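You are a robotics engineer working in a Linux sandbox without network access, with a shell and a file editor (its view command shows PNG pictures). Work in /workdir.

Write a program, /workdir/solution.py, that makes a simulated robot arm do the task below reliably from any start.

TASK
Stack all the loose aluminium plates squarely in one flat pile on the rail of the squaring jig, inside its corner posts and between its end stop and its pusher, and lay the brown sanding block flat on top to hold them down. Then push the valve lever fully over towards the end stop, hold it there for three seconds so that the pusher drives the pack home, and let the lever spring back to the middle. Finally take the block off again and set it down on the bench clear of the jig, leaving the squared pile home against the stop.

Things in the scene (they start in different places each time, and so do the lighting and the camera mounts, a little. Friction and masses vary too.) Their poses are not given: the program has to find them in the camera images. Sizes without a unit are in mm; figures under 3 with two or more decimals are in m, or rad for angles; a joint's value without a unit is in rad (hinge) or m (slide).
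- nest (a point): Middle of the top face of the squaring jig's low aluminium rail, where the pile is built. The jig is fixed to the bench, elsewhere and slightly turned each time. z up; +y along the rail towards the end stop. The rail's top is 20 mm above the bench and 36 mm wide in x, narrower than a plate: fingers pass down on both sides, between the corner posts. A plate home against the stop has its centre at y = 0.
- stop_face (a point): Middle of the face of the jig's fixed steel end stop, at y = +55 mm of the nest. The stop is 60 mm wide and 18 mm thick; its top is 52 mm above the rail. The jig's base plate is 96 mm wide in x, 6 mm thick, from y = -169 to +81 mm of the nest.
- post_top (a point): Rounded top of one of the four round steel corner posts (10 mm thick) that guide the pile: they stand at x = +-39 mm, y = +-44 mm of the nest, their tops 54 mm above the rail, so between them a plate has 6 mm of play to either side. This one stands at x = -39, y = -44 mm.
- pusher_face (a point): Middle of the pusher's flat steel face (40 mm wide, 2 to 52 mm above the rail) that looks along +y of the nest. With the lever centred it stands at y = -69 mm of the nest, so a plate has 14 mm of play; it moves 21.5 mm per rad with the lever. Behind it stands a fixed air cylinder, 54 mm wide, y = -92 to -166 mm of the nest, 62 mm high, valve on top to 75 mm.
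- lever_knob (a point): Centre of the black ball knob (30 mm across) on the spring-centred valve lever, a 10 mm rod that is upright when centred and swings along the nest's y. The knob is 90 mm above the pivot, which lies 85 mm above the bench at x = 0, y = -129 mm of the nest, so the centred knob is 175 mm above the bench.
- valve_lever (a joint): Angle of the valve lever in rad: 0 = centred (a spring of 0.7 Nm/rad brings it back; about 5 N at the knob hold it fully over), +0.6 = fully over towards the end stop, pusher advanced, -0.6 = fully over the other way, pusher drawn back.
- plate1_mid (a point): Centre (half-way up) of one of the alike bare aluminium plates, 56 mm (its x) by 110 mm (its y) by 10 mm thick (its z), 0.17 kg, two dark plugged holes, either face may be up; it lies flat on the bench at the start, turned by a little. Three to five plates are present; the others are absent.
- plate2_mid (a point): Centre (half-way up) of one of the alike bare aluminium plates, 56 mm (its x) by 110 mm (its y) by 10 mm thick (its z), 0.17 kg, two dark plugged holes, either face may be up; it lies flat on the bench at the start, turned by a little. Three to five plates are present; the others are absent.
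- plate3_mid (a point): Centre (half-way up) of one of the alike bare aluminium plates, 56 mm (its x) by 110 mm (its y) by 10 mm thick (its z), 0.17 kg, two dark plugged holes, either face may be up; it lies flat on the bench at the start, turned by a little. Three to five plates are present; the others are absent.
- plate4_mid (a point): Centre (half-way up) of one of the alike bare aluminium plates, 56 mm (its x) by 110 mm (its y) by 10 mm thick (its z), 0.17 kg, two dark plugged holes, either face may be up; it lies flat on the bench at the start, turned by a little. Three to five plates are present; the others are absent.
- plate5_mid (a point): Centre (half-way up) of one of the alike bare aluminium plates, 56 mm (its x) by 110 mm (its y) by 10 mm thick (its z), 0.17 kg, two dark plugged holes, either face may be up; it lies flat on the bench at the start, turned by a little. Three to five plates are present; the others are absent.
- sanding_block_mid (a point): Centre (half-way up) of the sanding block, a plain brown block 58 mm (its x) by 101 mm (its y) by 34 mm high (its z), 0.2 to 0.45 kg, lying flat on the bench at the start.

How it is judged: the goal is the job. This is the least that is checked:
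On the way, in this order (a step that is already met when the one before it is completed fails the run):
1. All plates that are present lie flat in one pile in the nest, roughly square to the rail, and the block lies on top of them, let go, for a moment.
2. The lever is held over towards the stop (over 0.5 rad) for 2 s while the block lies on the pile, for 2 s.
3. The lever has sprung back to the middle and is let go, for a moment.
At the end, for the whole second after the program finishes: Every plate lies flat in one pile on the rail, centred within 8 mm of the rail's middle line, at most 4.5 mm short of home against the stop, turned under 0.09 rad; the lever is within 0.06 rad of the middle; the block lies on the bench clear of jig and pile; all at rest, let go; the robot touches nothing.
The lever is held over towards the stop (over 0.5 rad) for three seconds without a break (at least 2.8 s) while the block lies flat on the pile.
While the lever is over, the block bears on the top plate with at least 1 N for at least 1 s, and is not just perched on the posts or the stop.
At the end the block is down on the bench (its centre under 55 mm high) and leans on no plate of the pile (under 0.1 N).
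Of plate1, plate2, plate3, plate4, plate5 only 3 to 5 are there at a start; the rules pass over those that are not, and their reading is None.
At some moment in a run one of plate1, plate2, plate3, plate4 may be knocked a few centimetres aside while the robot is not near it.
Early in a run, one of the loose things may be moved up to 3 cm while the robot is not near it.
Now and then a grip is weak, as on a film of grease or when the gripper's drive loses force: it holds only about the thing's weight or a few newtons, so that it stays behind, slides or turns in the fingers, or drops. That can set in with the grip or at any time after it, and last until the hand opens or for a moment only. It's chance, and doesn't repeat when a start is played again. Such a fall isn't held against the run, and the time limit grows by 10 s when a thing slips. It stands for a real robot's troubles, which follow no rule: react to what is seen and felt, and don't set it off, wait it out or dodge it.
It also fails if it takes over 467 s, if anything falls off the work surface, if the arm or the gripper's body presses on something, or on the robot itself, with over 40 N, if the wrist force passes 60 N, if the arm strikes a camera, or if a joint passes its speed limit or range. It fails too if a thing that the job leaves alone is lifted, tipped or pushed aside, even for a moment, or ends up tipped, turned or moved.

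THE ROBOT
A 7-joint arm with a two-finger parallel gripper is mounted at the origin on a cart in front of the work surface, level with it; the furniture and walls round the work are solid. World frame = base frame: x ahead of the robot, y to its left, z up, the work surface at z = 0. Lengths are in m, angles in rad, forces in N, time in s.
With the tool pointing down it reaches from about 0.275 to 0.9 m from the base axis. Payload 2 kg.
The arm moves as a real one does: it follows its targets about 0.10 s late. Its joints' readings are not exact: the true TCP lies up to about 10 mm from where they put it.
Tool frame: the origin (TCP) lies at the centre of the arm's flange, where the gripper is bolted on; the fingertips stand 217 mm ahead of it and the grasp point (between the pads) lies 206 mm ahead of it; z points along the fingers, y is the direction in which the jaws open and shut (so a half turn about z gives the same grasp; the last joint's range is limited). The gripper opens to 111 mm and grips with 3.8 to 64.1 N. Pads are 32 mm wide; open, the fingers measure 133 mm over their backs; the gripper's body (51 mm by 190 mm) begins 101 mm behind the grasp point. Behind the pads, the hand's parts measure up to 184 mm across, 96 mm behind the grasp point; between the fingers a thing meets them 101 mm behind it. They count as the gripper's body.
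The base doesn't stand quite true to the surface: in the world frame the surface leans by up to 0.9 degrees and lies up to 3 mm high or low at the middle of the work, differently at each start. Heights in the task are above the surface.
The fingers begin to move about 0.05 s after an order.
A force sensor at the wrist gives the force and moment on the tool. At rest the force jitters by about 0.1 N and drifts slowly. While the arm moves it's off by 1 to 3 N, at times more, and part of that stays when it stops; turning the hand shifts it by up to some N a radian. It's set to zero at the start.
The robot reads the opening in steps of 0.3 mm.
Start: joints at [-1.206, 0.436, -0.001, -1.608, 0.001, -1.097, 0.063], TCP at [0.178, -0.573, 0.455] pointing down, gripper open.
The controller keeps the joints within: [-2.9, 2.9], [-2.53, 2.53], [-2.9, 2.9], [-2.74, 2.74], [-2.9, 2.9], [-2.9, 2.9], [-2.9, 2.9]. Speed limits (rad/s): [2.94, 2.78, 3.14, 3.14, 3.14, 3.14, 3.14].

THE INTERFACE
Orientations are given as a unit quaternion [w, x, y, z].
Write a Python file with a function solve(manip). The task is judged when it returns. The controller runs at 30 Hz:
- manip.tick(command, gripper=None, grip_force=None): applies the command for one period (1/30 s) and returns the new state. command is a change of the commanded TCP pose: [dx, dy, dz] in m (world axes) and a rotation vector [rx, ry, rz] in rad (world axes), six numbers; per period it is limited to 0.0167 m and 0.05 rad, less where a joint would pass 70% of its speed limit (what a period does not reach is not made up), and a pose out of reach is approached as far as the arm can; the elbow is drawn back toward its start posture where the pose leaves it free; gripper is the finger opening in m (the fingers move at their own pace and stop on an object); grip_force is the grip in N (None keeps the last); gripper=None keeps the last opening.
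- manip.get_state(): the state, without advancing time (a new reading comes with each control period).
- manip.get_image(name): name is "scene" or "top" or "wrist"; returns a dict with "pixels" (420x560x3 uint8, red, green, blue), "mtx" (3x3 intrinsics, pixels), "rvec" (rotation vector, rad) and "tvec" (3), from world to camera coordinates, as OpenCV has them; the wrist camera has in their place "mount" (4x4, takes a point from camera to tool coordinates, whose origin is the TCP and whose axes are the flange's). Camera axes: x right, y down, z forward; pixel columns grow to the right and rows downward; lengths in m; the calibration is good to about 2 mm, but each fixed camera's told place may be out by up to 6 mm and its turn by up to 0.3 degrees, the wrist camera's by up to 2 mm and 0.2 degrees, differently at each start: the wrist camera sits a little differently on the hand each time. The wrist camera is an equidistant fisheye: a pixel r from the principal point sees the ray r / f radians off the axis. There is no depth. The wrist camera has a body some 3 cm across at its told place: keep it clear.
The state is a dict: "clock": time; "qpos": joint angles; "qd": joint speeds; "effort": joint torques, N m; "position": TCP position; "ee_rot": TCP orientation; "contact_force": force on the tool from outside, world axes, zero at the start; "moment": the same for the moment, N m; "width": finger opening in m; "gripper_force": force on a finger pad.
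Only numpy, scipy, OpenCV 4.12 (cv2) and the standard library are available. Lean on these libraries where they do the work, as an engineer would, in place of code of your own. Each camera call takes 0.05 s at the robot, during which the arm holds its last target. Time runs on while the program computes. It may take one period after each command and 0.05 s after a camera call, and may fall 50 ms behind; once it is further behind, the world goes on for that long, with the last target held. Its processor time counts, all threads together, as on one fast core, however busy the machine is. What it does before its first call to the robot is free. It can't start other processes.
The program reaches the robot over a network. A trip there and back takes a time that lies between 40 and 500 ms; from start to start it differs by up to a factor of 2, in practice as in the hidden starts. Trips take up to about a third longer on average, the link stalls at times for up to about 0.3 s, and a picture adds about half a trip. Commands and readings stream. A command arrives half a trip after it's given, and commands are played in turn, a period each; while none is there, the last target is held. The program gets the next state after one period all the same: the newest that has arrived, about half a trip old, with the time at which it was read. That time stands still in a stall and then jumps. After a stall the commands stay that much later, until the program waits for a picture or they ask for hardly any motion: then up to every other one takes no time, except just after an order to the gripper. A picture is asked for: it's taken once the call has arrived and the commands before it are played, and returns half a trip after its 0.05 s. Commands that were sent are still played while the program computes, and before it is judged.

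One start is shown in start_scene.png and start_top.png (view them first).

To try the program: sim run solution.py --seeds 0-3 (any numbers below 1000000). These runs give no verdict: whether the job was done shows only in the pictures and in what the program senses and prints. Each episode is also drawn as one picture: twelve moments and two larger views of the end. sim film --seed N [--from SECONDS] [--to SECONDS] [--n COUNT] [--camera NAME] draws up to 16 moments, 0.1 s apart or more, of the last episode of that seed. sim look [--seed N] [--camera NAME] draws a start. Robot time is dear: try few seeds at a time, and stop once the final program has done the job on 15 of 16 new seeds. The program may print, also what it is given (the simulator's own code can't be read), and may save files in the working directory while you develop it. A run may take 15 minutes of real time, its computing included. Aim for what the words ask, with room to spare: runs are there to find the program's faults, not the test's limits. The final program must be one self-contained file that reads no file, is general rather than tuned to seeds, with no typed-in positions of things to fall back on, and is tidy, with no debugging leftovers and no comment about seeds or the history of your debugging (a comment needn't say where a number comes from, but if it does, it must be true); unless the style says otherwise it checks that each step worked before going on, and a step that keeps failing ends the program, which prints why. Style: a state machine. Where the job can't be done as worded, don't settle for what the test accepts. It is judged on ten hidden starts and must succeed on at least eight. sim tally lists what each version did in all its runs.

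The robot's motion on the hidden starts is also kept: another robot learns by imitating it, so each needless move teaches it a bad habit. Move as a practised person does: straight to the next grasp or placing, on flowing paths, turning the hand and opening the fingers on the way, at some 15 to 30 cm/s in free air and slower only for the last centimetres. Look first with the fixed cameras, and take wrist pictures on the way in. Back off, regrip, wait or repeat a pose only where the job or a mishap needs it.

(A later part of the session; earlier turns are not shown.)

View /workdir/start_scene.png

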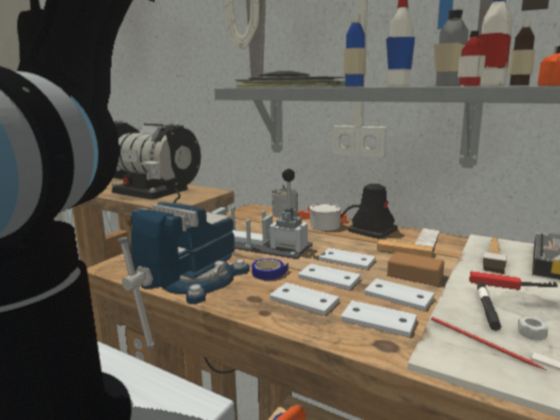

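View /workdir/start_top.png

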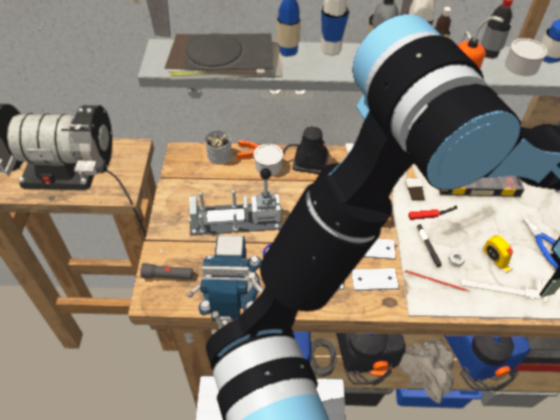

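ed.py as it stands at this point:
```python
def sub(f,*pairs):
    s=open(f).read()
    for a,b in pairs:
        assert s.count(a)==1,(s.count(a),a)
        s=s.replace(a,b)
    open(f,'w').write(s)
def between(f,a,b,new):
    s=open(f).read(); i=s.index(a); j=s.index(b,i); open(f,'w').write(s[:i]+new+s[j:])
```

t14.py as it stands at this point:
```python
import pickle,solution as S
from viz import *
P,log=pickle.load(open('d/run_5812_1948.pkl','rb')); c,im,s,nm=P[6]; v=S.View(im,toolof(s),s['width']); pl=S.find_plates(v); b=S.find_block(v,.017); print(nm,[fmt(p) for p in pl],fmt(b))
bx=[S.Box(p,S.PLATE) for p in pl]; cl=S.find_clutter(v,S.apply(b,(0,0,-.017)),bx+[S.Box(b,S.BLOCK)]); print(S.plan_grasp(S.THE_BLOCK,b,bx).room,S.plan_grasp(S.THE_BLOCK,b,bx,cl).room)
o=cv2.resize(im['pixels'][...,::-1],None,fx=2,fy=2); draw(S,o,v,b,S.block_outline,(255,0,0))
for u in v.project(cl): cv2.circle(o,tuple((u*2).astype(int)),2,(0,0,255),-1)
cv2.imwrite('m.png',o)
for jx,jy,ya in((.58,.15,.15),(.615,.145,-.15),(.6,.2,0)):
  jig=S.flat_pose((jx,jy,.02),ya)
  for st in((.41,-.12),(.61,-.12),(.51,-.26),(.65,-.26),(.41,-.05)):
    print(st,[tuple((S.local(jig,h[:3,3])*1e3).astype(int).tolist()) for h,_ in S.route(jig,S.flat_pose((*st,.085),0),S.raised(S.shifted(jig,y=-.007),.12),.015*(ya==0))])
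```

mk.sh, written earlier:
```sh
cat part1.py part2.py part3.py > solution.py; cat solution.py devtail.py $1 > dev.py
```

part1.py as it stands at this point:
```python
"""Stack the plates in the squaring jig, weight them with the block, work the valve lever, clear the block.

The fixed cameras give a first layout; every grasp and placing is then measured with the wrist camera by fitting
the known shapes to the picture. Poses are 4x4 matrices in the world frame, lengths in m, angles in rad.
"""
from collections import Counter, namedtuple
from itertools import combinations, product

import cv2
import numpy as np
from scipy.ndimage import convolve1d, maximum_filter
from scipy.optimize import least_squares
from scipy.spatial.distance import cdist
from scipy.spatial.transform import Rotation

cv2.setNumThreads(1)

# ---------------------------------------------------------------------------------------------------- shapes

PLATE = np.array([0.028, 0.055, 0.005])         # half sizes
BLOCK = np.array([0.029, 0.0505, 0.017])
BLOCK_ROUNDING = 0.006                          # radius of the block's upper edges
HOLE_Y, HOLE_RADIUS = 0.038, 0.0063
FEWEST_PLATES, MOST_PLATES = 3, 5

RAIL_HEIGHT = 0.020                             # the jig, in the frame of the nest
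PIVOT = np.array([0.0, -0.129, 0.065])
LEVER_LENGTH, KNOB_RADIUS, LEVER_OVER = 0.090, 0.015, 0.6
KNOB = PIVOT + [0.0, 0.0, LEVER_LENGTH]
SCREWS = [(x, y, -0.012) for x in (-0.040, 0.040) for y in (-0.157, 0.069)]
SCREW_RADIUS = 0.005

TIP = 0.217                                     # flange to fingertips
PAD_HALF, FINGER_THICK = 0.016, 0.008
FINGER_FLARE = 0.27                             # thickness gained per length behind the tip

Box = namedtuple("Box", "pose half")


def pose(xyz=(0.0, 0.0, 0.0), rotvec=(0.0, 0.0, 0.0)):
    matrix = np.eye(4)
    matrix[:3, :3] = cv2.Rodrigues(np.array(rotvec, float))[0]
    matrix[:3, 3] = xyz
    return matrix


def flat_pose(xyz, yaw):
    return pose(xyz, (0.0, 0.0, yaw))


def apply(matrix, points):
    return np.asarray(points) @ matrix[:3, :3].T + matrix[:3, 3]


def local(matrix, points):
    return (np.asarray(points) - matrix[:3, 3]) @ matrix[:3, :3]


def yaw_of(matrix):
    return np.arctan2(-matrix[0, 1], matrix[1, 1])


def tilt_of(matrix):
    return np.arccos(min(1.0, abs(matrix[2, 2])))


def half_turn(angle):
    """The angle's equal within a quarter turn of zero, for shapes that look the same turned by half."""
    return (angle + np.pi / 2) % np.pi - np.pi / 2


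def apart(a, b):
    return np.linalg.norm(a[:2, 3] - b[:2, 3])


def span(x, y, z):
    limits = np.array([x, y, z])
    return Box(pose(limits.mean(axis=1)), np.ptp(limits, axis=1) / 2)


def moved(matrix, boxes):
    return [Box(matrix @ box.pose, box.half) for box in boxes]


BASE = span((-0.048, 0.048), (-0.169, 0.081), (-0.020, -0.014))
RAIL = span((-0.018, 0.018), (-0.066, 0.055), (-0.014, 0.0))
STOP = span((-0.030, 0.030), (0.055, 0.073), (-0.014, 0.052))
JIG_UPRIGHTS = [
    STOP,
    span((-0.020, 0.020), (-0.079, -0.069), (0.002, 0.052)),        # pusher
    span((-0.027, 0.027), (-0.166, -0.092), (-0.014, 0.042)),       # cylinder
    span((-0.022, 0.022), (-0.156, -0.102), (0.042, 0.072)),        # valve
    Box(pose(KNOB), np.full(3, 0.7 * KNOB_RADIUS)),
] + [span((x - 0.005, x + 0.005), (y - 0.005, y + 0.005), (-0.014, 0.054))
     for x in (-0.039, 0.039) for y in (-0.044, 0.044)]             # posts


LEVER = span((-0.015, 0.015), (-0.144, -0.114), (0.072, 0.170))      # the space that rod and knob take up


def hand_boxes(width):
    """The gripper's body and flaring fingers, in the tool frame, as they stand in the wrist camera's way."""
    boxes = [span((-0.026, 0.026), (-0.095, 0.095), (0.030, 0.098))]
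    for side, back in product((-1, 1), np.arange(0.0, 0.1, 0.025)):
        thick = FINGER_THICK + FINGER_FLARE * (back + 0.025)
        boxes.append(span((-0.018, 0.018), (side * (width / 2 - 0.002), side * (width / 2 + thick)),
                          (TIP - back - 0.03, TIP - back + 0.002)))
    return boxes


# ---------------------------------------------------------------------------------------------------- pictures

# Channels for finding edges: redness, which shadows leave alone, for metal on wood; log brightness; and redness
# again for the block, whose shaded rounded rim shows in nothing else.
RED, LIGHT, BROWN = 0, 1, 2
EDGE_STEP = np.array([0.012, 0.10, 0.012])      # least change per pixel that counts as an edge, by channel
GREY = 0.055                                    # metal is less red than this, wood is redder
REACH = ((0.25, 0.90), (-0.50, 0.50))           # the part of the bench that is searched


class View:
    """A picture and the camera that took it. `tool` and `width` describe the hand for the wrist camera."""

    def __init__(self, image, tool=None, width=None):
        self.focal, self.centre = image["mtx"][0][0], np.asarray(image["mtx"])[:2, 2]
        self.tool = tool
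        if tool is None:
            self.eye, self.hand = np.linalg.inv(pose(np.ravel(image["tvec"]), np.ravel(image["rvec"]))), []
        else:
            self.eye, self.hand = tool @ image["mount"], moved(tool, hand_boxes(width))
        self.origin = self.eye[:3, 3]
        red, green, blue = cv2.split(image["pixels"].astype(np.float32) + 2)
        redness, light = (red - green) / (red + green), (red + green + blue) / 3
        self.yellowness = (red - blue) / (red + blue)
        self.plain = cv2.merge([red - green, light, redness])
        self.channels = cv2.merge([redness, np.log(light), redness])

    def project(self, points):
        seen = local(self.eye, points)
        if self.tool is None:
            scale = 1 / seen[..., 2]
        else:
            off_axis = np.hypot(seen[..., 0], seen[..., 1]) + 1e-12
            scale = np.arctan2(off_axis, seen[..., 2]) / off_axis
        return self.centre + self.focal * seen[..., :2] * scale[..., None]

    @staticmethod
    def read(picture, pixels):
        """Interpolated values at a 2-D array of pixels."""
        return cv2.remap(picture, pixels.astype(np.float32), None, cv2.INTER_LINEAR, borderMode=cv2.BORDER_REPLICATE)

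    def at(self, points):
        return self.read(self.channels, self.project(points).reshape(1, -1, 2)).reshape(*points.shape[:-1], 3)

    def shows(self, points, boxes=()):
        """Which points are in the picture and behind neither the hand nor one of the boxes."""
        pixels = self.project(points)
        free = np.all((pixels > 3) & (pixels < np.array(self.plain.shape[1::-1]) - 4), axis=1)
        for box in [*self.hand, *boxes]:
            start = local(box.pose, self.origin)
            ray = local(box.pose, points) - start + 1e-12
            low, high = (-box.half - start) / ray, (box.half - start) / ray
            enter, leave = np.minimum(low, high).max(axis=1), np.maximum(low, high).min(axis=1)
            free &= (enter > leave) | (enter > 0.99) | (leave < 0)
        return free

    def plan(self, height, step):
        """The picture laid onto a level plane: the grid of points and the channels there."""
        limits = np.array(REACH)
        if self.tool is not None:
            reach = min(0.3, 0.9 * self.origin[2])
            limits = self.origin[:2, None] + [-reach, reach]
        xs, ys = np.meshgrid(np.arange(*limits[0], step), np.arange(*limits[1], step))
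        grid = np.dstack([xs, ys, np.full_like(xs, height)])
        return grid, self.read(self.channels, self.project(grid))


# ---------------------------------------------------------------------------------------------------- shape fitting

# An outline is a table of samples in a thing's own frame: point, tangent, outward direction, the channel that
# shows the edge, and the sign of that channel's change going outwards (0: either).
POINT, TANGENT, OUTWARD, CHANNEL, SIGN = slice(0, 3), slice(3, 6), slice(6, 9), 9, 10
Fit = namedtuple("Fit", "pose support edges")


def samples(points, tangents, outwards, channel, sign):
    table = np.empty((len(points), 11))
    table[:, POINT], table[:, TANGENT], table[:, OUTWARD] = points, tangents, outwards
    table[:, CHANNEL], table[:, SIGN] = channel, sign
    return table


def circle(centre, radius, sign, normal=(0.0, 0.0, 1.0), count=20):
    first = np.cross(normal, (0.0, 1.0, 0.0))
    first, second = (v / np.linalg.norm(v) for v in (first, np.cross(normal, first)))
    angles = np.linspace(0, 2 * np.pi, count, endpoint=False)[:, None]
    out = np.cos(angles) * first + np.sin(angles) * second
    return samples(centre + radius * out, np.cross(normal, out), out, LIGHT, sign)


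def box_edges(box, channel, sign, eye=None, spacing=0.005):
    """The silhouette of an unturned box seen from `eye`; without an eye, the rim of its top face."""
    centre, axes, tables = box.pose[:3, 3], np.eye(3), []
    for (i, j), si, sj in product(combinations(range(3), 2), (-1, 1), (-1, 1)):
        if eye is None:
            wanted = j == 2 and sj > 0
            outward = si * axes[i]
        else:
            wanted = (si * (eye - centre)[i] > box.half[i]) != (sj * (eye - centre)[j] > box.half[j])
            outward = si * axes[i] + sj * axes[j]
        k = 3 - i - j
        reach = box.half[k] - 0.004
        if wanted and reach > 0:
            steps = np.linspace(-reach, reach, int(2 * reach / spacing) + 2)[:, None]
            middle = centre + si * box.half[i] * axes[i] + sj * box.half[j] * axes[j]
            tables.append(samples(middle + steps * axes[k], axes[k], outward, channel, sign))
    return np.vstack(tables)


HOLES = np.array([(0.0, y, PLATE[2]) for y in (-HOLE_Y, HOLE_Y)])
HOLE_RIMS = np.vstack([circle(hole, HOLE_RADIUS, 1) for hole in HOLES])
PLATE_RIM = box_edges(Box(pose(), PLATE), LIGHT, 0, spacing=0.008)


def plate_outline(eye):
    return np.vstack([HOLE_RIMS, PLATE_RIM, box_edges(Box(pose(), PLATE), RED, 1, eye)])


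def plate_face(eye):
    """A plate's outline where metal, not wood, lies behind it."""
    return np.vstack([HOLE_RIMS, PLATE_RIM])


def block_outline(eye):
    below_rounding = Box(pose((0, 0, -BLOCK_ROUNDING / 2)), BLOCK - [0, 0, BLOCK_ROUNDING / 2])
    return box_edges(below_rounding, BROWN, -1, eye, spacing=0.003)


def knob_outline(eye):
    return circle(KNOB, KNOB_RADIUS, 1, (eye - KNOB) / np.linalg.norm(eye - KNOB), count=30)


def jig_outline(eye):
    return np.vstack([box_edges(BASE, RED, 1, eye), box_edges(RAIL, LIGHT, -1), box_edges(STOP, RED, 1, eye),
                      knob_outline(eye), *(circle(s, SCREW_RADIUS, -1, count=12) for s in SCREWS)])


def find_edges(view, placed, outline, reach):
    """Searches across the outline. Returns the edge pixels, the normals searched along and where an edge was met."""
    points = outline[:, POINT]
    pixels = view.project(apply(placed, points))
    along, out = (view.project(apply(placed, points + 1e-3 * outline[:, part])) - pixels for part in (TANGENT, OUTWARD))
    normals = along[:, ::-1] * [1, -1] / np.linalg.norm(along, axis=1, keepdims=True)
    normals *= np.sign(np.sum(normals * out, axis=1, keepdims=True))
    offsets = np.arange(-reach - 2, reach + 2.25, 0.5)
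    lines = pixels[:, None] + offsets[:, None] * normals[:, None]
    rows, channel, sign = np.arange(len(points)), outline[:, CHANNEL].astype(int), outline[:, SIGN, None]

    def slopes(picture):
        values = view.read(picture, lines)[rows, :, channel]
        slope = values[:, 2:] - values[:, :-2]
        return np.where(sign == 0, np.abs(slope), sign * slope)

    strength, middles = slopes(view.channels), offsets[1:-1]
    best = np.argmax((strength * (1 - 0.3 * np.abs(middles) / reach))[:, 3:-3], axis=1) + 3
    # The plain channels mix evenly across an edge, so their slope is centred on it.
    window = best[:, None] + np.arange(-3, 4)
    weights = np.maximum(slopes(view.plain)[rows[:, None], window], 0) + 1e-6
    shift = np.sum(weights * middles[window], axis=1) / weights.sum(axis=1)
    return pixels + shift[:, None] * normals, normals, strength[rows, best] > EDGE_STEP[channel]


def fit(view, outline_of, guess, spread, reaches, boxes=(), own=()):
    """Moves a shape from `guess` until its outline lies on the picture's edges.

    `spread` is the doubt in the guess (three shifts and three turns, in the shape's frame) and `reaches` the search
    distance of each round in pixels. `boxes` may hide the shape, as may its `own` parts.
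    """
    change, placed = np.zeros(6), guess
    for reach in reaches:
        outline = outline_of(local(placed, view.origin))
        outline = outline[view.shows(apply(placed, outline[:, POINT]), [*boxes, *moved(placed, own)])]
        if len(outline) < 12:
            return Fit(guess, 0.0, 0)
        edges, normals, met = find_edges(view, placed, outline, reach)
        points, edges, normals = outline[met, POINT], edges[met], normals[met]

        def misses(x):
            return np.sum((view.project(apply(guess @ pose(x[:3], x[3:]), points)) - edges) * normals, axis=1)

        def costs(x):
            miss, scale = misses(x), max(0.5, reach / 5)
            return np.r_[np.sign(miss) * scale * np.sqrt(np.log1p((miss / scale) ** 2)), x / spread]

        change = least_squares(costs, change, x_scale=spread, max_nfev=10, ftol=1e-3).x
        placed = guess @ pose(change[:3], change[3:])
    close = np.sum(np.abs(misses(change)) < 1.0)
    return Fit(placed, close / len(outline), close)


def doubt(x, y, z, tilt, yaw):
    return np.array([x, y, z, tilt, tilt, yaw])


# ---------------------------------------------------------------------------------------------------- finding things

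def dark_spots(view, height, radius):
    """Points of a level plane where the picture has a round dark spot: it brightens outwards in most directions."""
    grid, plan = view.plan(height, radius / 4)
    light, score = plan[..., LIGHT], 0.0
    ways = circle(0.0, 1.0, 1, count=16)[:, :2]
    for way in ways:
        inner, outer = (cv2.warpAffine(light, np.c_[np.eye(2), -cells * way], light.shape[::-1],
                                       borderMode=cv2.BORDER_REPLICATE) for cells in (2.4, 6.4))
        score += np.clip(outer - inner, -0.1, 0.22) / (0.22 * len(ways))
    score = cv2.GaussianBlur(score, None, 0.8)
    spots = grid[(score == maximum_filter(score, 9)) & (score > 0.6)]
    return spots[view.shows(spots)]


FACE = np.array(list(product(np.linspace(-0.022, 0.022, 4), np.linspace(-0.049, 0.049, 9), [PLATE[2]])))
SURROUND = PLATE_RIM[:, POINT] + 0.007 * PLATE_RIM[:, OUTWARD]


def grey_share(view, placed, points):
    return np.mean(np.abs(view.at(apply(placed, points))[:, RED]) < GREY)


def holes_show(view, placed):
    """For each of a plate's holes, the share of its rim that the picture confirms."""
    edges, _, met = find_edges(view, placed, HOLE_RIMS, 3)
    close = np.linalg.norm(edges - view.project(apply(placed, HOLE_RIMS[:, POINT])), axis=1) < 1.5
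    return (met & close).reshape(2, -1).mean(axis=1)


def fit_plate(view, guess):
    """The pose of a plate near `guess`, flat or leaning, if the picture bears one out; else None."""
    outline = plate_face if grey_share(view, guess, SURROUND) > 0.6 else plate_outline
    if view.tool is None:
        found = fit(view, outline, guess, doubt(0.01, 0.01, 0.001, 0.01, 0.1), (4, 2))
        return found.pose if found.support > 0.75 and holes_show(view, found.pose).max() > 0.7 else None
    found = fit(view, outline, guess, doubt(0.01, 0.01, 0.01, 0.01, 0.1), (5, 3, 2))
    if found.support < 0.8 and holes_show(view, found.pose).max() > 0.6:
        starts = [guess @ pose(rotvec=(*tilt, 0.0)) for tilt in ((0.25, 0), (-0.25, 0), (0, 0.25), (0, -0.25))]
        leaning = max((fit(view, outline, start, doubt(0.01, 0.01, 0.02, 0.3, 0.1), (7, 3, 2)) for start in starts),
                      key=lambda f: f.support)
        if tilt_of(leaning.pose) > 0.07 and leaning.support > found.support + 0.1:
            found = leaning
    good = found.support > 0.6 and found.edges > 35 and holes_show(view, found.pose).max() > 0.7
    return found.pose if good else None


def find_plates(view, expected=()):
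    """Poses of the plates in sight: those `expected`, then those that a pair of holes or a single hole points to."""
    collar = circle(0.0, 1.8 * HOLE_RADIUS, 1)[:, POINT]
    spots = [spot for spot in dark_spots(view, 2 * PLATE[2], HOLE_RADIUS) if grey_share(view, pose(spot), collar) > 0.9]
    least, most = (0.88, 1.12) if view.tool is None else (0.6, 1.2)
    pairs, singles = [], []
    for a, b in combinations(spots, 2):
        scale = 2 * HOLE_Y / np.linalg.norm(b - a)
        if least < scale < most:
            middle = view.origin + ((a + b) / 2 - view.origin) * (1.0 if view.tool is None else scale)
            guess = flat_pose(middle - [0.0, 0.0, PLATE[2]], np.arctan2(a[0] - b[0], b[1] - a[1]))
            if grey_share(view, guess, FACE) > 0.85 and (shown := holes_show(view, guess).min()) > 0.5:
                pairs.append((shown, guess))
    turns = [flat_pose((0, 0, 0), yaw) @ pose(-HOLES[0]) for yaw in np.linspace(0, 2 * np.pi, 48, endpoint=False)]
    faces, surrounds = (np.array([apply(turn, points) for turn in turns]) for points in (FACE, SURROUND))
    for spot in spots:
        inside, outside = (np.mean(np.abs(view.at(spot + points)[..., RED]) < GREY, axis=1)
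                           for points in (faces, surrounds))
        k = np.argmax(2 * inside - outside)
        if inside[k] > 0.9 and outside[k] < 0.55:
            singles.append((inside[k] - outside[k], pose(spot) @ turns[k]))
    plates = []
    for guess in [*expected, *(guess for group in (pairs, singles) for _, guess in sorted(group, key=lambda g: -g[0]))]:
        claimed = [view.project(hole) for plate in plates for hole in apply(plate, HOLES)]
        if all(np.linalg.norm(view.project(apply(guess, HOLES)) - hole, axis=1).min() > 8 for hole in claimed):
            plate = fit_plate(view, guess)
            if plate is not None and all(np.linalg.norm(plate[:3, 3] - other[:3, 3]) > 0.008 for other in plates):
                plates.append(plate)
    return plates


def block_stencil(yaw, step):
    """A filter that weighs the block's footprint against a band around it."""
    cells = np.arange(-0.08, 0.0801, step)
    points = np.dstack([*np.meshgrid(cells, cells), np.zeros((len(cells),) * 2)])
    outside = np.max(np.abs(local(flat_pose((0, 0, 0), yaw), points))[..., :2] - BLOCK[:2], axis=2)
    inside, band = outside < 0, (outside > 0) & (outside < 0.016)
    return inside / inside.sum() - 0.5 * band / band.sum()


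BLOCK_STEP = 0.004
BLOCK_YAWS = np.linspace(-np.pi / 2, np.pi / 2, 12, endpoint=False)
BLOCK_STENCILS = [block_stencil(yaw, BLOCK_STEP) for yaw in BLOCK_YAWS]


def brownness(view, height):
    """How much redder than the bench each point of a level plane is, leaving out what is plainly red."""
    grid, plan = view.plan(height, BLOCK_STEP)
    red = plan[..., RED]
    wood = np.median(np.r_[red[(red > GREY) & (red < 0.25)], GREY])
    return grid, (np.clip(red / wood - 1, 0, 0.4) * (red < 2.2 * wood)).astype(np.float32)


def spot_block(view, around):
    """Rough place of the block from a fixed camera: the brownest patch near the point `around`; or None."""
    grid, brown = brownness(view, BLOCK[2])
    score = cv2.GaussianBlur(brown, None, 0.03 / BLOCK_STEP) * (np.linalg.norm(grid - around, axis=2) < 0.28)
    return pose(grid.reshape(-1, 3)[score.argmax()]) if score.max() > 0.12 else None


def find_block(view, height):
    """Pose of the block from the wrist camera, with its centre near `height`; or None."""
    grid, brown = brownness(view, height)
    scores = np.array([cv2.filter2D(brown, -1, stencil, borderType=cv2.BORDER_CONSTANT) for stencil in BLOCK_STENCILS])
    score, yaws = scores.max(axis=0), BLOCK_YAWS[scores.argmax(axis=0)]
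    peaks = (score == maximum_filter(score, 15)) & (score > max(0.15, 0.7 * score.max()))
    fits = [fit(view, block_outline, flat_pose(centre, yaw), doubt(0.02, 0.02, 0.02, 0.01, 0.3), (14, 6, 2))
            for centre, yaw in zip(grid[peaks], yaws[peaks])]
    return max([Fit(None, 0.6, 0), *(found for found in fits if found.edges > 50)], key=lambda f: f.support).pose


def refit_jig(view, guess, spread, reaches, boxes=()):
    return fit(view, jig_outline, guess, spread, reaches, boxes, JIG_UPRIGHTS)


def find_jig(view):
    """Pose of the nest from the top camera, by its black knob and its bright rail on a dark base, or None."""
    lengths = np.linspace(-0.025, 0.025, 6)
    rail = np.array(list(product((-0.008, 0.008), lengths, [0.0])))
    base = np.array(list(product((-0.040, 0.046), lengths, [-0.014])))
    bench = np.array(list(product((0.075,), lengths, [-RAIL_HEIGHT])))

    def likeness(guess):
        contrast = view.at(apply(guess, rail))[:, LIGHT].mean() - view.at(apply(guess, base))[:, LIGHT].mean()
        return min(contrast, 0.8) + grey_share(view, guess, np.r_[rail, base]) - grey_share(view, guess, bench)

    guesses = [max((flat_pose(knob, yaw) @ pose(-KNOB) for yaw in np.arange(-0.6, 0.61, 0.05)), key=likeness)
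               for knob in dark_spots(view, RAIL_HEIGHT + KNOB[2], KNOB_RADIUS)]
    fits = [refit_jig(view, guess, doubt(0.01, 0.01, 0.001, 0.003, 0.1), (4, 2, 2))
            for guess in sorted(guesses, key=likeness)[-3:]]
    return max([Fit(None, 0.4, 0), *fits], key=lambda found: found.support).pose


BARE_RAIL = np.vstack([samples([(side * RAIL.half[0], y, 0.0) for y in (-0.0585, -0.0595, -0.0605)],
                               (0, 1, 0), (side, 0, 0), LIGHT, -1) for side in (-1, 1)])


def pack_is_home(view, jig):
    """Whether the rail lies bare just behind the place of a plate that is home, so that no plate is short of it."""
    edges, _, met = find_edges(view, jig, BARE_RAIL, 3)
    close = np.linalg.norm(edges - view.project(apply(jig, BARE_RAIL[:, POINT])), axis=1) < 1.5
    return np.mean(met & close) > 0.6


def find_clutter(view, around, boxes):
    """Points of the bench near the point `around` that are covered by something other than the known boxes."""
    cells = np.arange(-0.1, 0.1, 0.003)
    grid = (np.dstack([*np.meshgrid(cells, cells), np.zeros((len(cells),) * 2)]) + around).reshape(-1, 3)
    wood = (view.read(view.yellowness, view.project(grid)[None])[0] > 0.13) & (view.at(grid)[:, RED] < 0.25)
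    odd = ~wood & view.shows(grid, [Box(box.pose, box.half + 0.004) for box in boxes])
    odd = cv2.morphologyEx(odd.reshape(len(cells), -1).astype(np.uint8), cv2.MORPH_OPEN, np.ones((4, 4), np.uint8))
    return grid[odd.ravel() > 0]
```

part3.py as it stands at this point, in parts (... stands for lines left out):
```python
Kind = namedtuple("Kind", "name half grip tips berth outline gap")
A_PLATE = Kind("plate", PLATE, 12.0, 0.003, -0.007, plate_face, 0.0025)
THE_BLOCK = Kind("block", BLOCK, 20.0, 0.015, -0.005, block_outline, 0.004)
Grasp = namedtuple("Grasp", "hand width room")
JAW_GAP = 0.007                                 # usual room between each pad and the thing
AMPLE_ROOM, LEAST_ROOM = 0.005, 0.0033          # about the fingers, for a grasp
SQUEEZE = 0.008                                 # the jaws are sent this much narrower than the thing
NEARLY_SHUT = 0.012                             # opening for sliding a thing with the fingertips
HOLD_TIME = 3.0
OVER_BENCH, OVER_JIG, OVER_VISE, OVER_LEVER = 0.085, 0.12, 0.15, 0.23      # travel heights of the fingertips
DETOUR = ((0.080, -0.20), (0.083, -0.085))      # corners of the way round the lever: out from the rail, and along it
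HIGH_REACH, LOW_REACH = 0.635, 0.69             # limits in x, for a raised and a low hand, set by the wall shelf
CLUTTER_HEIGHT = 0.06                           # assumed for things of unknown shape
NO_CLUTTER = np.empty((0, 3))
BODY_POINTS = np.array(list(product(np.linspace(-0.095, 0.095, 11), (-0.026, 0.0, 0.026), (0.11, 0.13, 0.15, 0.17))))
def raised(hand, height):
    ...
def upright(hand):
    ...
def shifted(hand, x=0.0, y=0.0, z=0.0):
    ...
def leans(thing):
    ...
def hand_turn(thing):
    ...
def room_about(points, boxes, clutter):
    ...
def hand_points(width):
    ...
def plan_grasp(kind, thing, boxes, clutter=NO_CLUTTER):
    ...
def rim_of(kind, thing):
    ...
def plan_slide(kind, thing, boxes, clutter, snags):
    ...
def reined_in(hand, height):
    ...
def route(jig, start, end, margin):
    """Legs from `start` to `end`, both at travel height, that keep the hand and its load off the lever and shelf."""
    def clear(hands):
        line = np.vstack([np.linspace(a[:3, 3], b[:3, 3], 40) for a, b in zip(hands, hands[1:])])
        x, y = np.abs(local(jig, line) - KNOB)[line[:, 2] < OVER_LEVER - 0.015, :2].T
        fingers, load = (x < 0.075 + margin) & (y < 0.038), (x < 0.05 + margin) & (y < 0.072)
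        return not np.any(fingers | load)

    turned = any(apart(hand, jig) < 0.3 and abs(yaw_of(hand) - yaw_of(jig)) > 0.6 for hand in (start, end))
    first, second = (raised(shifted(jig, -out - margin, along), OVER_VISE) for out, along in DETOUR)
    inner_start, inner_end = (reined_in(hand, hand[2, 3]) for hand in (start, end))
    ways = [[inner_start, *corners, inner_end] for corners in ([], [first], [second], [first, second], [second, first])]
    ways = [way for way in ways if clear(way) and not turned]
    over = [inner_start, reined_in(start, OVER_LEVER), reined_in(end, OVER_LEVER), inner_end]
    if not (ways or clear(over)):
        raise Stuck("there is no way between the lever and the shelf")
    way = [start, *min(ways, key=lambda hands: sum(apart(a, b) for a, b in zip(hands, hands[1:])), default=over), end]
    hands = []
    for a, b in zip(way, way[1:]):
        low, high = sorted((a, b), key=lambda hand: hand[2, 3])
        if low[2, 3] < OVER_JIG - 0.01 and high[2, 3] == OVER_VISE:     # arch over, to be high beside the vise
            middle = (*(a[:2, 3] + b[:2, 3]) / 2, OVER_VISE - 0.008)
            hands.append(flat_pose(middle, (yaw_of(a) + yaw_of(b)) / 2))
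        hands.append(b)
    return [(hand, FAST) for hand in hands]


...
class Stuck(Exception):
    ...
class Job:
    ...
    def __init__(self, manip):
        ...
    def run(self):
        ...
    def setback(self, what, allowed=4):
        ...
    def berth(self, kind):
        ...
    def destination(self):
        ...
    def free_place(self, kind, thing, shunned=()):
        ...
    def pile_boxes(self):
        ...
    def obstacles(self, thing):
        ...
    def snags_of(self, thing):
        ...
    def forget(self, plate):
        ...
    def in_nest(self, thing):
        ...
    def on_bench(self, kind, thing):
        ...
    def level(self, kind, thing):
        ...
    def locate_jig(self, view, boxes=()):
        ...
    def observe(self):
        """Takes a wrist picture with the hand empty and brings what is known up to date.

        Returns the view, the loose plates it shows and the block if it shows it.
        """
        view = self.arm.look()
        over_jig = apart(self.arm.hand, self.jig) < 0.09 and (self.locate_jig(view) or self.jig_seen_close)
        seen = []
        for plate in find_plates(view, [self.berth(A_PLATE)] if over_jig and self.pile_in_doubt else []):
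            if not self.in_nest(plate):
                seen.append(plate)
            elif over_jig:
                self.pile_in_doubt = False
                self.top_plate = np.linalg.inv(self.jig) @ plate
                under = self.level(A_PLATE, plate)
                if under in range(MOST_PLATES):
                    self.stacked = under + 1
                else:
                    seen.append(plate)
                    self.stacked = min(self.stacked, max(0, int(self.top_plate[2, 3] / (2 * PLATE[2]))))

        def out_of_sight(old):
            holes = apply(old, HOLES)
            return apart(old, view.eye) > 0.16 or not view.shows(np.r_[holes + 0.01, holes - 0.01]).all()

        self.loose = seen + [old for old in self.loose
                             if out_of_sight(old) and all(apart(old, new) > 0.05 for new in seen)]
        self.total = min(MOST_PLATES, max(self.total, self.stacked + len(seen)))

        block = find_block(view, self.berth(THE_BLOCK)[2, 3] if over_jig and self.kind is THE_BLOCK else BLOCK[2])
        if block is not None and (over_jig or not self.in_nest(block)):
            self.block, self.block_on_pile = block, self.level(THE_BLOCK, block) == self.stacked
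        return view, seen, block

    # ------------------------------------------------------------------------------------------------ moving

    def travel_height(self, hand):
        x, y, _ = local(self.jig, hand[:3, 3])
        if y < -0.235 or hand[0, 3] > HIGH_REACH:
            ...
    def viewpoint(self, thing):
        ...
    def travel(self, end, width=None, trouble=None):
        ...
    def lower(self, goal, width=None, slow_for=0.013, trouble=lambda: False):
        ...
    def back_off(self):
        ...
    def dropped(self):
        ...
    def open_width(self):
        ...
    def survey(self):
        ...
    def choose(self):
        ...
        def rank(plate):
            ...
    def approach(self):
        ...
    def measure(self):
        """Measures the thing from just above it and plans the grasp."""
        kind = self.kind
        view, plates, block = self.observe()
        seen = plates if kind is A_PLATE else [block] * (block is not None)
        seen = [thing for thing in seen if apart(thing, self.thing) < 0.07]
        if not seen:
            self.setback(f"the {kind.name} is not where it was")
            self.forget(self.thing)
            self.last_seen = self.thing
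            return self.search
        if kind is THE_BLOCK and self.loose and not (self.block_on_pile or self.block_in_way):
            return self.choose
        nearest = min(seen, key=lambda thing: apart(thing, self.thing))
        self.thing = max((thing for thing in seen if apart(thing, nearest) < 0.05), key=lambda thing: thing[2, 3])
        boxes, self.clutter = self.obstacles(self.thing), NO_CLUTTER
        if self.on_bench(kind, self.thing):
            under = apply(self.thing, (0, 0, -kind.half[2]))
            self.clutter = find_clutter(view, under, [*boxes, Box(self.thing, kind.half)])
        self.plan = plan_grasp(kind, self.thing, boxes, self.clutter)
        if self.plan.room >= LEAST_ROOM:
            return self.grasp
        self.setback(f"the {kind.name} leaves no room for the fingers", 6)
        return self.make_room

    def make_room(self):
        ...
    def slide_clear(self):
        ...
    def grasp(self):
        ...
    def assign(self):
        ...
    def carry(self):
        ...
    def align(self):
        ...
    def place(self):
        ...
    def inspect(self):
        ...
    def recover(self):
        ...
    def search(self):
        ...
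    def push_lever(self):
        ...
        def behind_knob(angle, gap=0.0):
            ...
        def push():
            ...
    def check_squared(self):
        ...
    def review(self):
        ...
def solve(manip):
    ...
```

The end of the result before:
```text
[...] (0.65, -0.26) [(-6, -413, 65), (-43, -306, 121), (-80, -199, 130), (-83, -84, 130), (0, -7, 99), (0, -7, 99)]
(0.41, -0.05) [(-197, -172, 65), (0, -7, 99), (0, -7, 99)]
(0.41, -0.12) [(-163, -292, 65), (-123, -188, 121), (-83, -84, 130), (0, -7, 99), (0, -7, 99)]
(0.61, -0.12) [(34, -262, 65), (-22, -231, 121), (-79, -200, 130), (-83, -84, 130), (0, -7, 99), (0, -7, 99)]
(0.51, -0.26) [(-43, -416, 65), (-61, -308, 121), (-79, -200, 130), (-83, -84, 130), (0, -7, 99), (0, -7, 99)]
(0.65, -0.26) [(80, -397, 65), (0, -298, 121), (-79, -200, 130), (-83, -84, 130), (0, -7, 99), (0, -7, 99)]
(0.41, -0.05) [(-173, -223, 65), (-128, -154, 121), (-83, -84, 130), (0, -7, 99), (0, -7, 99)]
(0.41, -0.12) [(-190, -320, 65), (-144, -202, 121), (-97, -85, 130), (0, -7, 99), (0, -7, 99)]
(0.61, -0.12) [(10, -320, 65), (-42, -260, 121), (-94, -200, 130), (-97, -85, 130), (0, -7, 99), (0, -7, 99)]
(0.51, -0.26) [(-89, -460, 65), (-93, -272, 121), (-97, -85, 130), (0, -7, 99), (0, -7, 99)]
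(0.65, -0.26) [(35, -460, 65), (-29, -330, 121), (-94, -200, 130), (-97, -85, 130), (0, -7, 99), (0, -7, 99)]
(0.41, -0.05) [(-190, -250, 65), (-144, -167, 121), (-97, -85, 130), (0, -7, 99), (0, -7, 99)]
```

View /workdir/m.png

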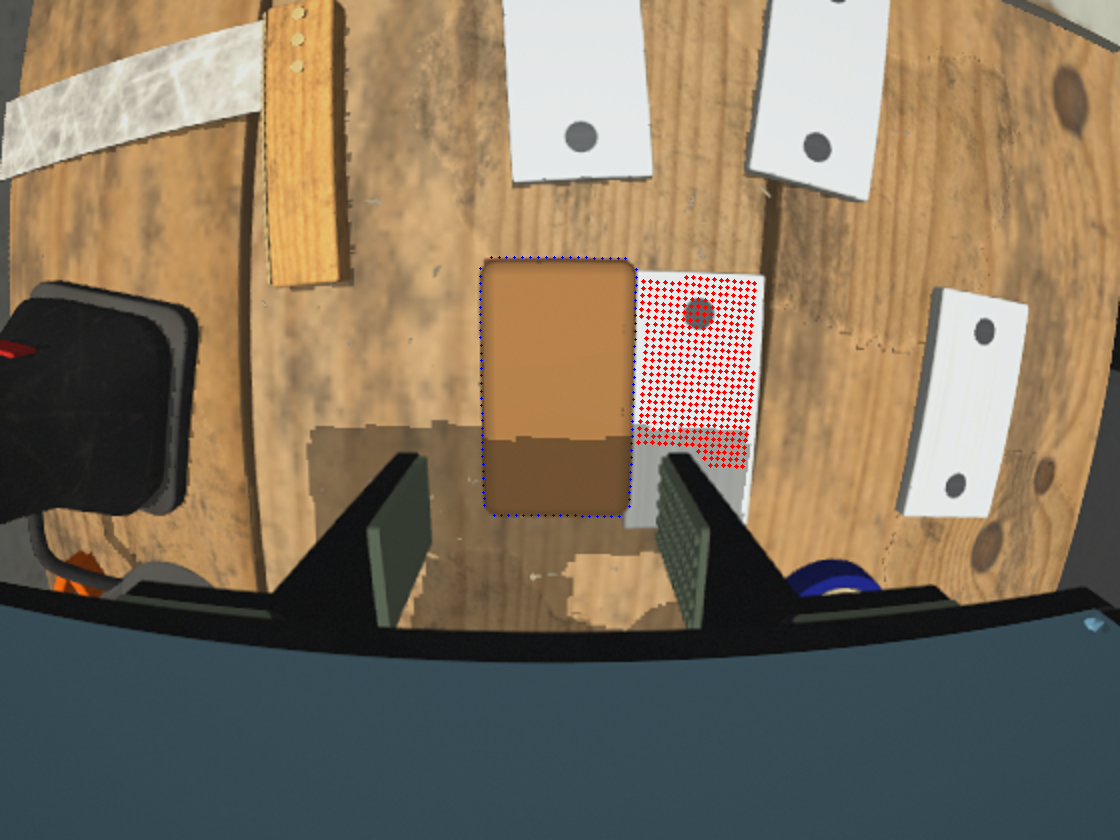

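```bash
cd /workdir; python3 - <<'E'
from ed import *
sub('part1.py',("def fit_plate(view, guess):","def fit_plate(view, guess, boxes):"),
("doubt(0.01, 0.01, 0.01, 0.01, 0.1), (5, 3, 2))","doubt(0.01, 0.01, 0.01, 0.01, 0.1), (5, 3, 2), boxes)"),
("""        leaning = max((fit(view, outline, start, doubt(0.01, 0.01, 0.02, 0.3, 0.1), (7, 3, 2)) for start in starts),
                      key=lambda f: f.support)""","""        loosely = doubt(0.01, 0.01, 0.02, 0.3, 0.1)
        leaning = max((fit(view, outline, start, loosely, (7, 3, 2), boxes) for start in starts), key=by_support)"""),
("def find_plates(view, expected=()):","def find_plates(view, expected=(), boxes=()):"),
("fit_plate(view, guess)\n","fit_plate(view, guess, boxes)\n"),
("key=lambda f: f.support).pose","key=by_support).pose"),("key=lambda found: found.support).pose","key=by_support).pose"),
('Fit = namedtuple("Fit", "pose support edges")\n','Fit = namedtuple("Fit", "pose support edges")   # support: the share of the outline in sight that lies on an edge\nby_support = attrgetter("support")\n'),
("from itertools import combinations, product\n","from itertools import combinations, product\nfrom operator import attrgetter\n"))
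sub('part3.py',("key=lambda f: f.support","key=by_support"),
("""
        block = find_block(view, self.berth(THE_BLOCK)[2, 3] if over_jig and self.kind is THE_BLOCK else BLOCK[2])
        if block is not None and""","""        if block is not None and"""),
("""        seen = []
        for plate in find_plates(view, [self.berth(A_PLATE)] if over_jig and self.pile_in_doubt else []):
""","""        block = find_block(view, self.berth(THE_BLOCK)[2, 3] if over_jig and self.kind is THE_BLOCK else BLOCK[2])
        expected = [self.berth(A_PLATE)] if over_jig and self.pile_in_doubt else []
        seen = []
        for plate in find_plates(view, expected, [] if block is None else [Box(block, BLOCK + 0.001)]):
"""),
("""        self.thing = max((thing for thing in seen if apart(thing, nearest) < 0.05), key=lambda thing: thing[2, 3])
""","""        uppermost = max((thing for thing in seen if apart(thing, nearest) < 0.05), key=lambda thing: thing[2, 3])
        strayed, self.thing = apart(uppermost, self.thing) > 0.02, uppermost
        if kind is A_PLATE and strayed and holes_show(view, self.thing).min() < 0.4:
            self.setback("the plate has moved and is partly hidden")
            return self.approach
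"""),
("""    ways = [[inner_start, *corners, inner_end] for corners in ([], [first], [second], [first, second], [second, first])]
""","""    detours = [[first], [second], [first, second], [second, first]]
    passes_vise = min(start[2, 3], end[2, 3]) < OVER_JIG - 0.01 and min(apart(start, jig), apart(end, jig)) < 0.16
    ways = [[inner_start, *corners, inner_end] for corners in (detours if passes_vise else [[], *detours])]
"""))
E
sh mk.sh; python3 t14.py | head -7;  sh mk.sh hook.py;  sim run dev.py --seeds 13-16 | grep -v " align F[0-9] \|drawn"
```

```text
measure ['(414.1 -117.7 6.8 | -0.001 -0.016 -0.031)', '(551.8 -112.5 -2.9 | -0.003 0.005 0.051)', '(613.9 -256.3 12.8 | 0.001 0.001 -3.031)', '(505.5 -264.0 8.2 | -0.001 0.002 3.028)'] (613.7 -118.5 23.5 | 0.002 -0.001 0.045)
0.007 0.00010661913234480706
(0.41, -0.12) [(-208, -241, 65), (-145, -163, 121), (-83, -84, 130), (0, -7, 99), (0, -7, 99)]
(0.61, -0.12) [(-10, -271, 65), (-45, -235, 121), (-80, -199, 130), (-83, -84, 130), (0, -7, 99), (0, -7, 99)]
(0.51, -0.26) [(-130, -394, 65), (-106, -239, 121), (-83, -84, 130), (0, -7, 99), (0, -7, 99)]
(0.65, -0.26) [(-6, -413, 65), (-43, -306, 121), (-80, -199, 130), (-83, -84, 130), (0, -7, 99), (0, -7, 99)]
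(0.41, -0.05) [(-197, -172, 65), (-140, -128, 121), (-83, -84, 130), (0, -7, 99), (0, -7, 99)]
seed 13: ran (141.17 s, 4.47 s of it while the program computed)
  peaks (forces smoothed over 0.04 s; joint_speed as a share of its limit): {'wrist_N': 12.93, 'joint_speed': 0.4}
  printed:
    0.0 survey F0 (502.1 -254.5 5.0|0.00 0.00 0.093) (602.1 -251.3 4.8|0.00 0.00 0.009) (401.8 -247.8 4.9|0.00 0.00 -0.031) (507.6 -120.6 4.9|0.01 0.00 -0.003) jig(609.1 190.7 19.9|0.00 0.00 -0.068) block(610.0 -112.0 17.0|0.00 0.00 0.000) tag 6090_1906
    3.5 measure F3 plate(403.9 -257.9 7.9|-0.00 -0.00 -0.044) room 7.0 loose 4
    11.2 inspect F3 n=1/4 loose 3 top (1.2 -6.9 5.2|-0.01 0.00 -0.002)
    14.6 measure F2 plate(512.0 -126.2 8.5|-0.00 -0.00 -0.007) room 7.0 loose 3
    18.0 s: the plate slipped from the fingers
    18.5 measure F1 plate(508.7 -128.3 7.8|-0.00 0.00 -0.007) room 7.0 loose 3
    INJECT at [-73. -84. 125.]
    24.3 s: the plate slipped from the fingers
    24.3 search F2 n=1/4 loose 3 top (1.2 -6.9 7.4|-0.01 0.00 -0.001)
    28.8 measure F3 plate(608.5 -258.4 7.2|-0.00 -0.00 0.005) room 7.0 loose 3
    INJECT at [ -55. -249.  127.]
    33.5 s: the plate slipped from the fingers
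    33.5 search F3 n=1/4 loose 3 top (1.2 -6.9 7.4|-0.01 0.00 -0.001)
    37.5 s: the plate is not where it was
    36.8 measure F3 plate(530.6 -16.0 17.2|0.02 0.40 0.308) room 7.0 loose 2
    37.5 search F2 n=1/4 loose 3 top (1.2 -6.9 7.4|-0.01 0.00 -0.001)
    41.0 s: the plate is not where it was
    40.3 measure F2 plate(530.6 -18.5 17.4|0.01 0.40 0.299) room 7.0 loose 2
    41.0 search F2 n=1/4 loose 3 top (1.2 -6.9 7.4|-0.01 0.00 -0.001)
    43.9 measure F1 plate(531.0 -18.1 16.8|0.01 0.41 0.305) room 3.5 loose 3
    52.6 inspect F2 n=2/4 loose 2 top (1.6 -6.6 15.1|-0.01 0.00 -0.006)
    57.2 measure F3 plate(516.2 -202.2 7.3|-0.00 0.00 0.223) room 7.0 loose 2
    64.3 inspect F2 n=3/4 loose 1 top (1.3 -7.4 25.6|-0.01 0.00 0.001)
    67.8 s: the plate leaves no room for the fingers
    67.1 measure F1 plate(506.3 161.8 8.5|-0.00 0.00 -0.123) room -1.2 loose 1
    67.8 slide_clear F14 
    75.3 measure F2 plate(513.0 208.4 9.5|-0.00 0.00 -0.099) room 5.0 loose 1
    82.2 inspect F3 n=4/4 loose 0 top (0.9 -6.4 35.6|-0.01 0.00 -0.002)
    85.8 measure F2 block(615.8 -117.7 20.8|-0.00 -0.00 0.024) room 7.0 loose 0
    INJECT at [ -49. -226.  126.]
    90.1 s: the block slipped from the fingers
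    90.1 search F4 n=4/4 loose 0 top (0.9 -6.4 35.6|-0.01 0.00 -0.002) block(-67.1 -200.7 40.5|-0.01 0.01 0.402)
    94.1 s: the block leaves no room for the fingers
    93.3 measure F3 block(524.4 -9.3 59.9|-0.00 0.00 0.323) room 3.1 loose 0
    105.4 measure F1 block(523.5 -10.8 59.2|-0.00 0.00 0.320) room 4.9 loose 0
    108.7 s: the grip on the block did not take
    110.6 measure F3 block(523.5 -10.5 60.5|-0.00 0.00 0.319) room 4.7 loose 0
    113.9 s: the grip on the block did not take
    115.7 measure F2 block(524.0 -9.9 59.3|-0.00 -0.00 0.320) room 4.1 loose 0
    119.0 s: the grip on the block did not take
    120.9 measure F1 block(523.7 -9.8 58.5|-0.00 0.00 0.320) room 4.0 loose 0
    124.1 s: the grip on the block did not take
    125.9 measure F1 block(523.6 -10.0 59.4|-0.00 0.00 0.321) room 4.1 loose 0
    129.2 s: the grip on the block did not take
    131.1 measure F2 block(523.5 -9.9 59.6|-0.00 0.00 0.322) room 4.0 loose 0
    134.4 s: the grip on the block did not take
    136.2 measure F1 block(523.9 -9.9 59.3|-0.00 -0.00 0.321) room 4.0 loose 0
    139.5 s: the grip on the block did not take
    STUCK the grip on the block did not take, 7 times
seed 14: ran (70.92 s, 6.07 s of it while the program computed)
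  peaks (forces smoothed over 0.04 s; joint_speed as a share of its limit): {'wrist_N': 3.61, 'joint_speed': 0.27}
  printed:
    0.0 survey F0 (408.9 -249.2 5.0|-0.00 0.00 0.076) (512.1 -246.4 5.2|0.00 -0.00 -0.131) (612.5 -244.3 5.1|0.00 -0.00 -0.021) (406.2 -111.3 4.9|-0.00 -0.00 0.009) (507.2 -109.4 5.0|0.00 -0.00 -0.052) jig(597.3 176.3 19.5|-0.00 0.00 0.123) block(634.0 -112.0 17.0|0.00 0.00 0.000) tag 5973_1763
    3.6 measure F3 plate(410.5 -261.2 7.4|-0.00 -0.00 0.057) room 7.0 loose 5
    12.2 inspect F3 n=1/5 loose 4 top (1.6 -6.1 5.3|0.01 0.02 -0.002)
    16.5 measure F3 plate(509.5 -120.2 8.2|-0.00 -0.00 -0.074) room 7.0 loose 4
    INJECT at [-103. -188.  115.]
    21.3 s: the plate slipped from the fingers
    21.3 search F3 n=1/5 loose 4 top (1.6 -6.1 5.3|0.01 0.02 -0.002)
    25.2 measure F2 plate(410.9 -120.3 6.3|-0.00 -0.00 -0.006) room 7.0 loose 4
    32.2 inspect F2 n=2/5 loose 3 top (1.8 -7.2 14.7|0.00 0.02 -0.004)
    36.2 measure F3 plate(611.7 -256.1 10.1|-0.00 -0.00 -0.033) room 7.0 loose 3
    INJECT at [-52. -59. 120.]
    42.3 s: the plate slipped from the fingers
    42.3 search F4 n=2/5 loose 3 top (1.7 -7.2 15.6|-0.00 0.02 -0.001)
    46.3 s: the plate leaves no room for the fingers
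    45.5 measure F1 plate(508.1 107.6 8.1|-0.01 -0.00 0.510) room 0.6 loose 3
    48.5 measure F1 plate(513.1 -257.7 10.1|-0.00 -0.00 -0.146) room 7.0 loose 3
    55.8 inspect F3 n=3/5 loose 2 top (2.6 -8.1 24.9|0.00 0.02 -0.003)
    59.2 s: the plate leaves no room for the fingers
    58.5 measure F2 plate(507.3 107.5 5.8|-0.01 -0.00 0.511) room 0.6 loose 2
    61.1 s: the plate leaves no room for the fingers
    60.3 measure F0 plate(508.0 107.2 8.2|-0.01 -0.00 0.507) room 0.2 loose 2
    63.2 s: the plate leaves no room for the fingers
    62.4 measure F0 plate(508.0 107.5 7.2|-0.01 -0.00 0.507) room 0.3 loose 2
    65.1 s: the plate leaves no room for the fingers
    64.3 measure F0 plate(508.1 107.5 7.0|-0.01 -0.00 0.507) room 0.3 loose 2
    67.2 s: the plate leaves no room for the fingers
    66.4 measure F0 plate(508.1 107.5 7.0|-0.01 -0.00 0.507) room 0.3 loose 2
    69.2 s: the plate leaves no room for the fingers
    STUCK the plate leaves no room for the fingers, 7 times
seed 15: ran (99.34 s, 1.68 s of it while the program computed)
  peaks (forces smoothed over 0.04 s; joint_speed as a share of its limit): {'wrist_N': 13.62, 'joint_speed': 0.28}
  printed:
    0.0 survey F0 (393.7 -266.3 3.8|-0.01 0.01 0.074) (494.9 -129.9 4.7|0.00 0.00 -0.077) (598.3 -123.4 4.5|-0.00 0.00 0.118) jig(593.3 191.1 19.6|0.00 0.00 -0.135) block(606.0 -256.0 17.0|0.00 0.00 0.000) tag 5932_1911
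    3.6 measure F3 plate(411.7 -267.3 2.2|0.00 0.00 0.095) room 7.0 loose 3
    7.7 s: the plate slipped from the fingers
    8.5 measure F2 plate(413.7 -262.3 3.2|0.00 -0.00 0.107) room 7.0 loose 3
    INJECT at [-105. -235.  125.]
    14.1 s: the plate slipped from the fingers
    14.1 search F4 n=0/3 loose 3 top None
    17.5 measure F2 plate(395.3 -34.1 4.2|0.01 0.00 -0.454) room 7.0 loose 3
    24.6 inspect F2 n=1/3 loose 2 top (2.5 -5.1 5.8|-0.02 0.01 -0.003)
    28.6 measure F2 plate(618.6 -118.7 4.5|0.00 -0.00 0.142) room 7.0 loose 2
    INJECT at [  14. -262.  107.]
    33.2 s: the plate slipped from the fingers
    33.2 search F3 n=1/3 loose 2 top (2.5 -5.1 5.8|-0.02 0.01 -0.003)
    37.0 measure F4 plate(572.4 -57.0 5.3|0.01 -0.00 0.086) room 3.7 loose 2
    45.4 inspect F2 n=2/3 loose 1 top (2.6 -6.1 16.3|-0.03 0.01 -0.016)
    49.1 measure F3 plate(520.3 -125.4 4.9|0.00 -0.00 0.058) room 7.0 loose 1
    56.4 inspect F2 n=3/3 loose 0 top (1.6 -6.1 27.3|-0.03 0.01 0.002)
    60.5 measure F2 block(613.1 -255.6 15.1|-0.00 -0.00 0.020) room 7.0 loose 0
    INJECT at [ -15. -293.  127.]
    65.4 s: the block slipped from the fingers
    65.4 search F4 n=3/3 loose 0 top (1.6 -6.1 27.3|-0.03 0.01 0.002) block(-2.9 -256.3 -2.8|-0.02 0.02 0.192)
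    68.9 measure F2 block(563.1 -70.7 17.9|-0.00 -0.00 0.044) room 7.0 loose 0
    75.9 inspect F5 n=3/3 loose 0 top (1.6 -6.1 27.3|-0.03 0.01 0.002) block(1.7 -3.7 47.3|-0.03 0.01 0.000)
    77.6 push_lever F14 
    87.6 grasp F8 
    93.3 inspect F5 n=3/3 loose 0 top (1.6 -6.1 27.3|-0.03 0.01 0.002) block(-6.1 -259.1 -2.1|-0.03 0.02 0.192)
    Done: 3 plates are squared against the stop and the block is back on the bench.
    94.9 review F3 n=3/3 loose 0 top (1.7 -0.2 26.8|-0.03 0.02 0.008) block(-6.2 -258.8 -2.3|-0.03 0.02 0.192)
seed 16: ran (82.79 s, 7.76 s of it while the program computed)
  peaks (forces smoothed over 0.04 s; joint_speed as a share of its limit): {'wrist_N': 15.03, 'joint_speed': 0.33}
  printed:
    0.0 survey F0 (509.9 -250.1 4.8|-0.00 0.00 0.007) (406.0 -246.1 4.7|-0.00 0.00 -0.095) (613.4 -117.9 4.7|-0.00 0.00 -0.108) (508.4 -115.4 4.7|-0.00 0.00 -0.047) (412.6 -111.0 4.8|-0.00 0.00 -0.001) jig(592.4 147.8 19.7|-0.00 0.00 -0.017) block(630.0 -244.0 17.0|0.00 0.00 0.000) tag 5923_1477
    3.7 measure F3 plate(405.4 -255.4 11.7|-0.00 -0.00 -0.109) room 7.0 loose 5
    11.9 inspect F2 n=1/5 loose 4 top (1.0 -6.2 5.5|-0.00 0.01 -0.003)
    15.2 measure F4 plate(510.7 -91.3 11.1|-0.00 0.00 -0.057) room 7.0 loose 4
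    INJECT at [ -80. -146.  119.]
    19.4 s: the plate slipped from the fingers
    19.4 search F3 n=1/5 loose 4 top (0.8 -6.0 6.2|-0.00 0.01 -0.001)
    23.3 measure F3 plate(617.0 -123.9 12.2|-0.00 -0.00 -0.118) room 7.0 loose 4
    30.2 inspect F3 n=2/5 loose 3 top (1.6 -6.6 14.9|-0.00 0.01 -0.004)
    33.5 measure F2 plate(414.2 -116.8 10.5|-0.00 -0.00 -0.007) room 7.0 loose 3
    INJECT at [-114. -151.  121.]
    38.2 s: the plate slipped from the fingers
    46.6 s: the plate cannot be found
    38.2 search F4 n=2/5 loose 2 top (1.6 -6.9 15.0|-0.01 0.01 -0.005)
    48.0 measure F2 plate(509.9 -258.2 13.6|-0.00 -0.00 -0.001) room 7.0 loose 2
    55.0 inspect F2 n=3/5 loose 1 top (2.0 -7.1 24.5|-0.00 0.01 -0.003)
    58.0 measure F2 plate(506.1 29.3 24.6|-0.00 -0.00 0.404) room 7.0 loose 1
    58.7 grasp F17 
    61.3 carry F9 
    65.8 inspect F2 n=4/5 loose 1 top (1.3 -7.6 35.5|-0.00 0.01 0.019)
    69.5 s: the plate leaves no room for the fingers
    68.8 measure F1 plate(525.7 54.0 8.9|-0.00 -0.00 0.290) room -1.9 loose 1
    71.5 s: the plate leaves no room for the fingers
    70.7 measure F0 plate(527.1 53.0 11.7|0.00 -0.00 0.288) room -1.0 loose 1
    73.5 s: the plate leaves no room for the fingers
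    72.7 measure F1 plate(526.6 53.3 10.8|-0.00 -0.00 0.289) room -0.6 loose 1
    75.4 s: the plate leaves no room for the fingers
    74.8 measure F0 plate(526.6 53.0 10.9|0.00 -0.00 0.289) room -0.4 loose 1
    77.4 s: the plate leaves no room for the fingers
    76.6 measure F0 plate(526.8 53.1 11.1|0.00 -0.00 0.289) room -0.6 loose 1
    79.2 s: the plate leaves no room for the fingers
    78.5 measure F0 plate(526.7 53.1 10.9|0.00 -0.00 0.289) room -0.5 loose 1
    81.0 s: the plate leaves no room for the fingers
    STUCK the plate leaves no room for the fingers, 7 times
4 run
```

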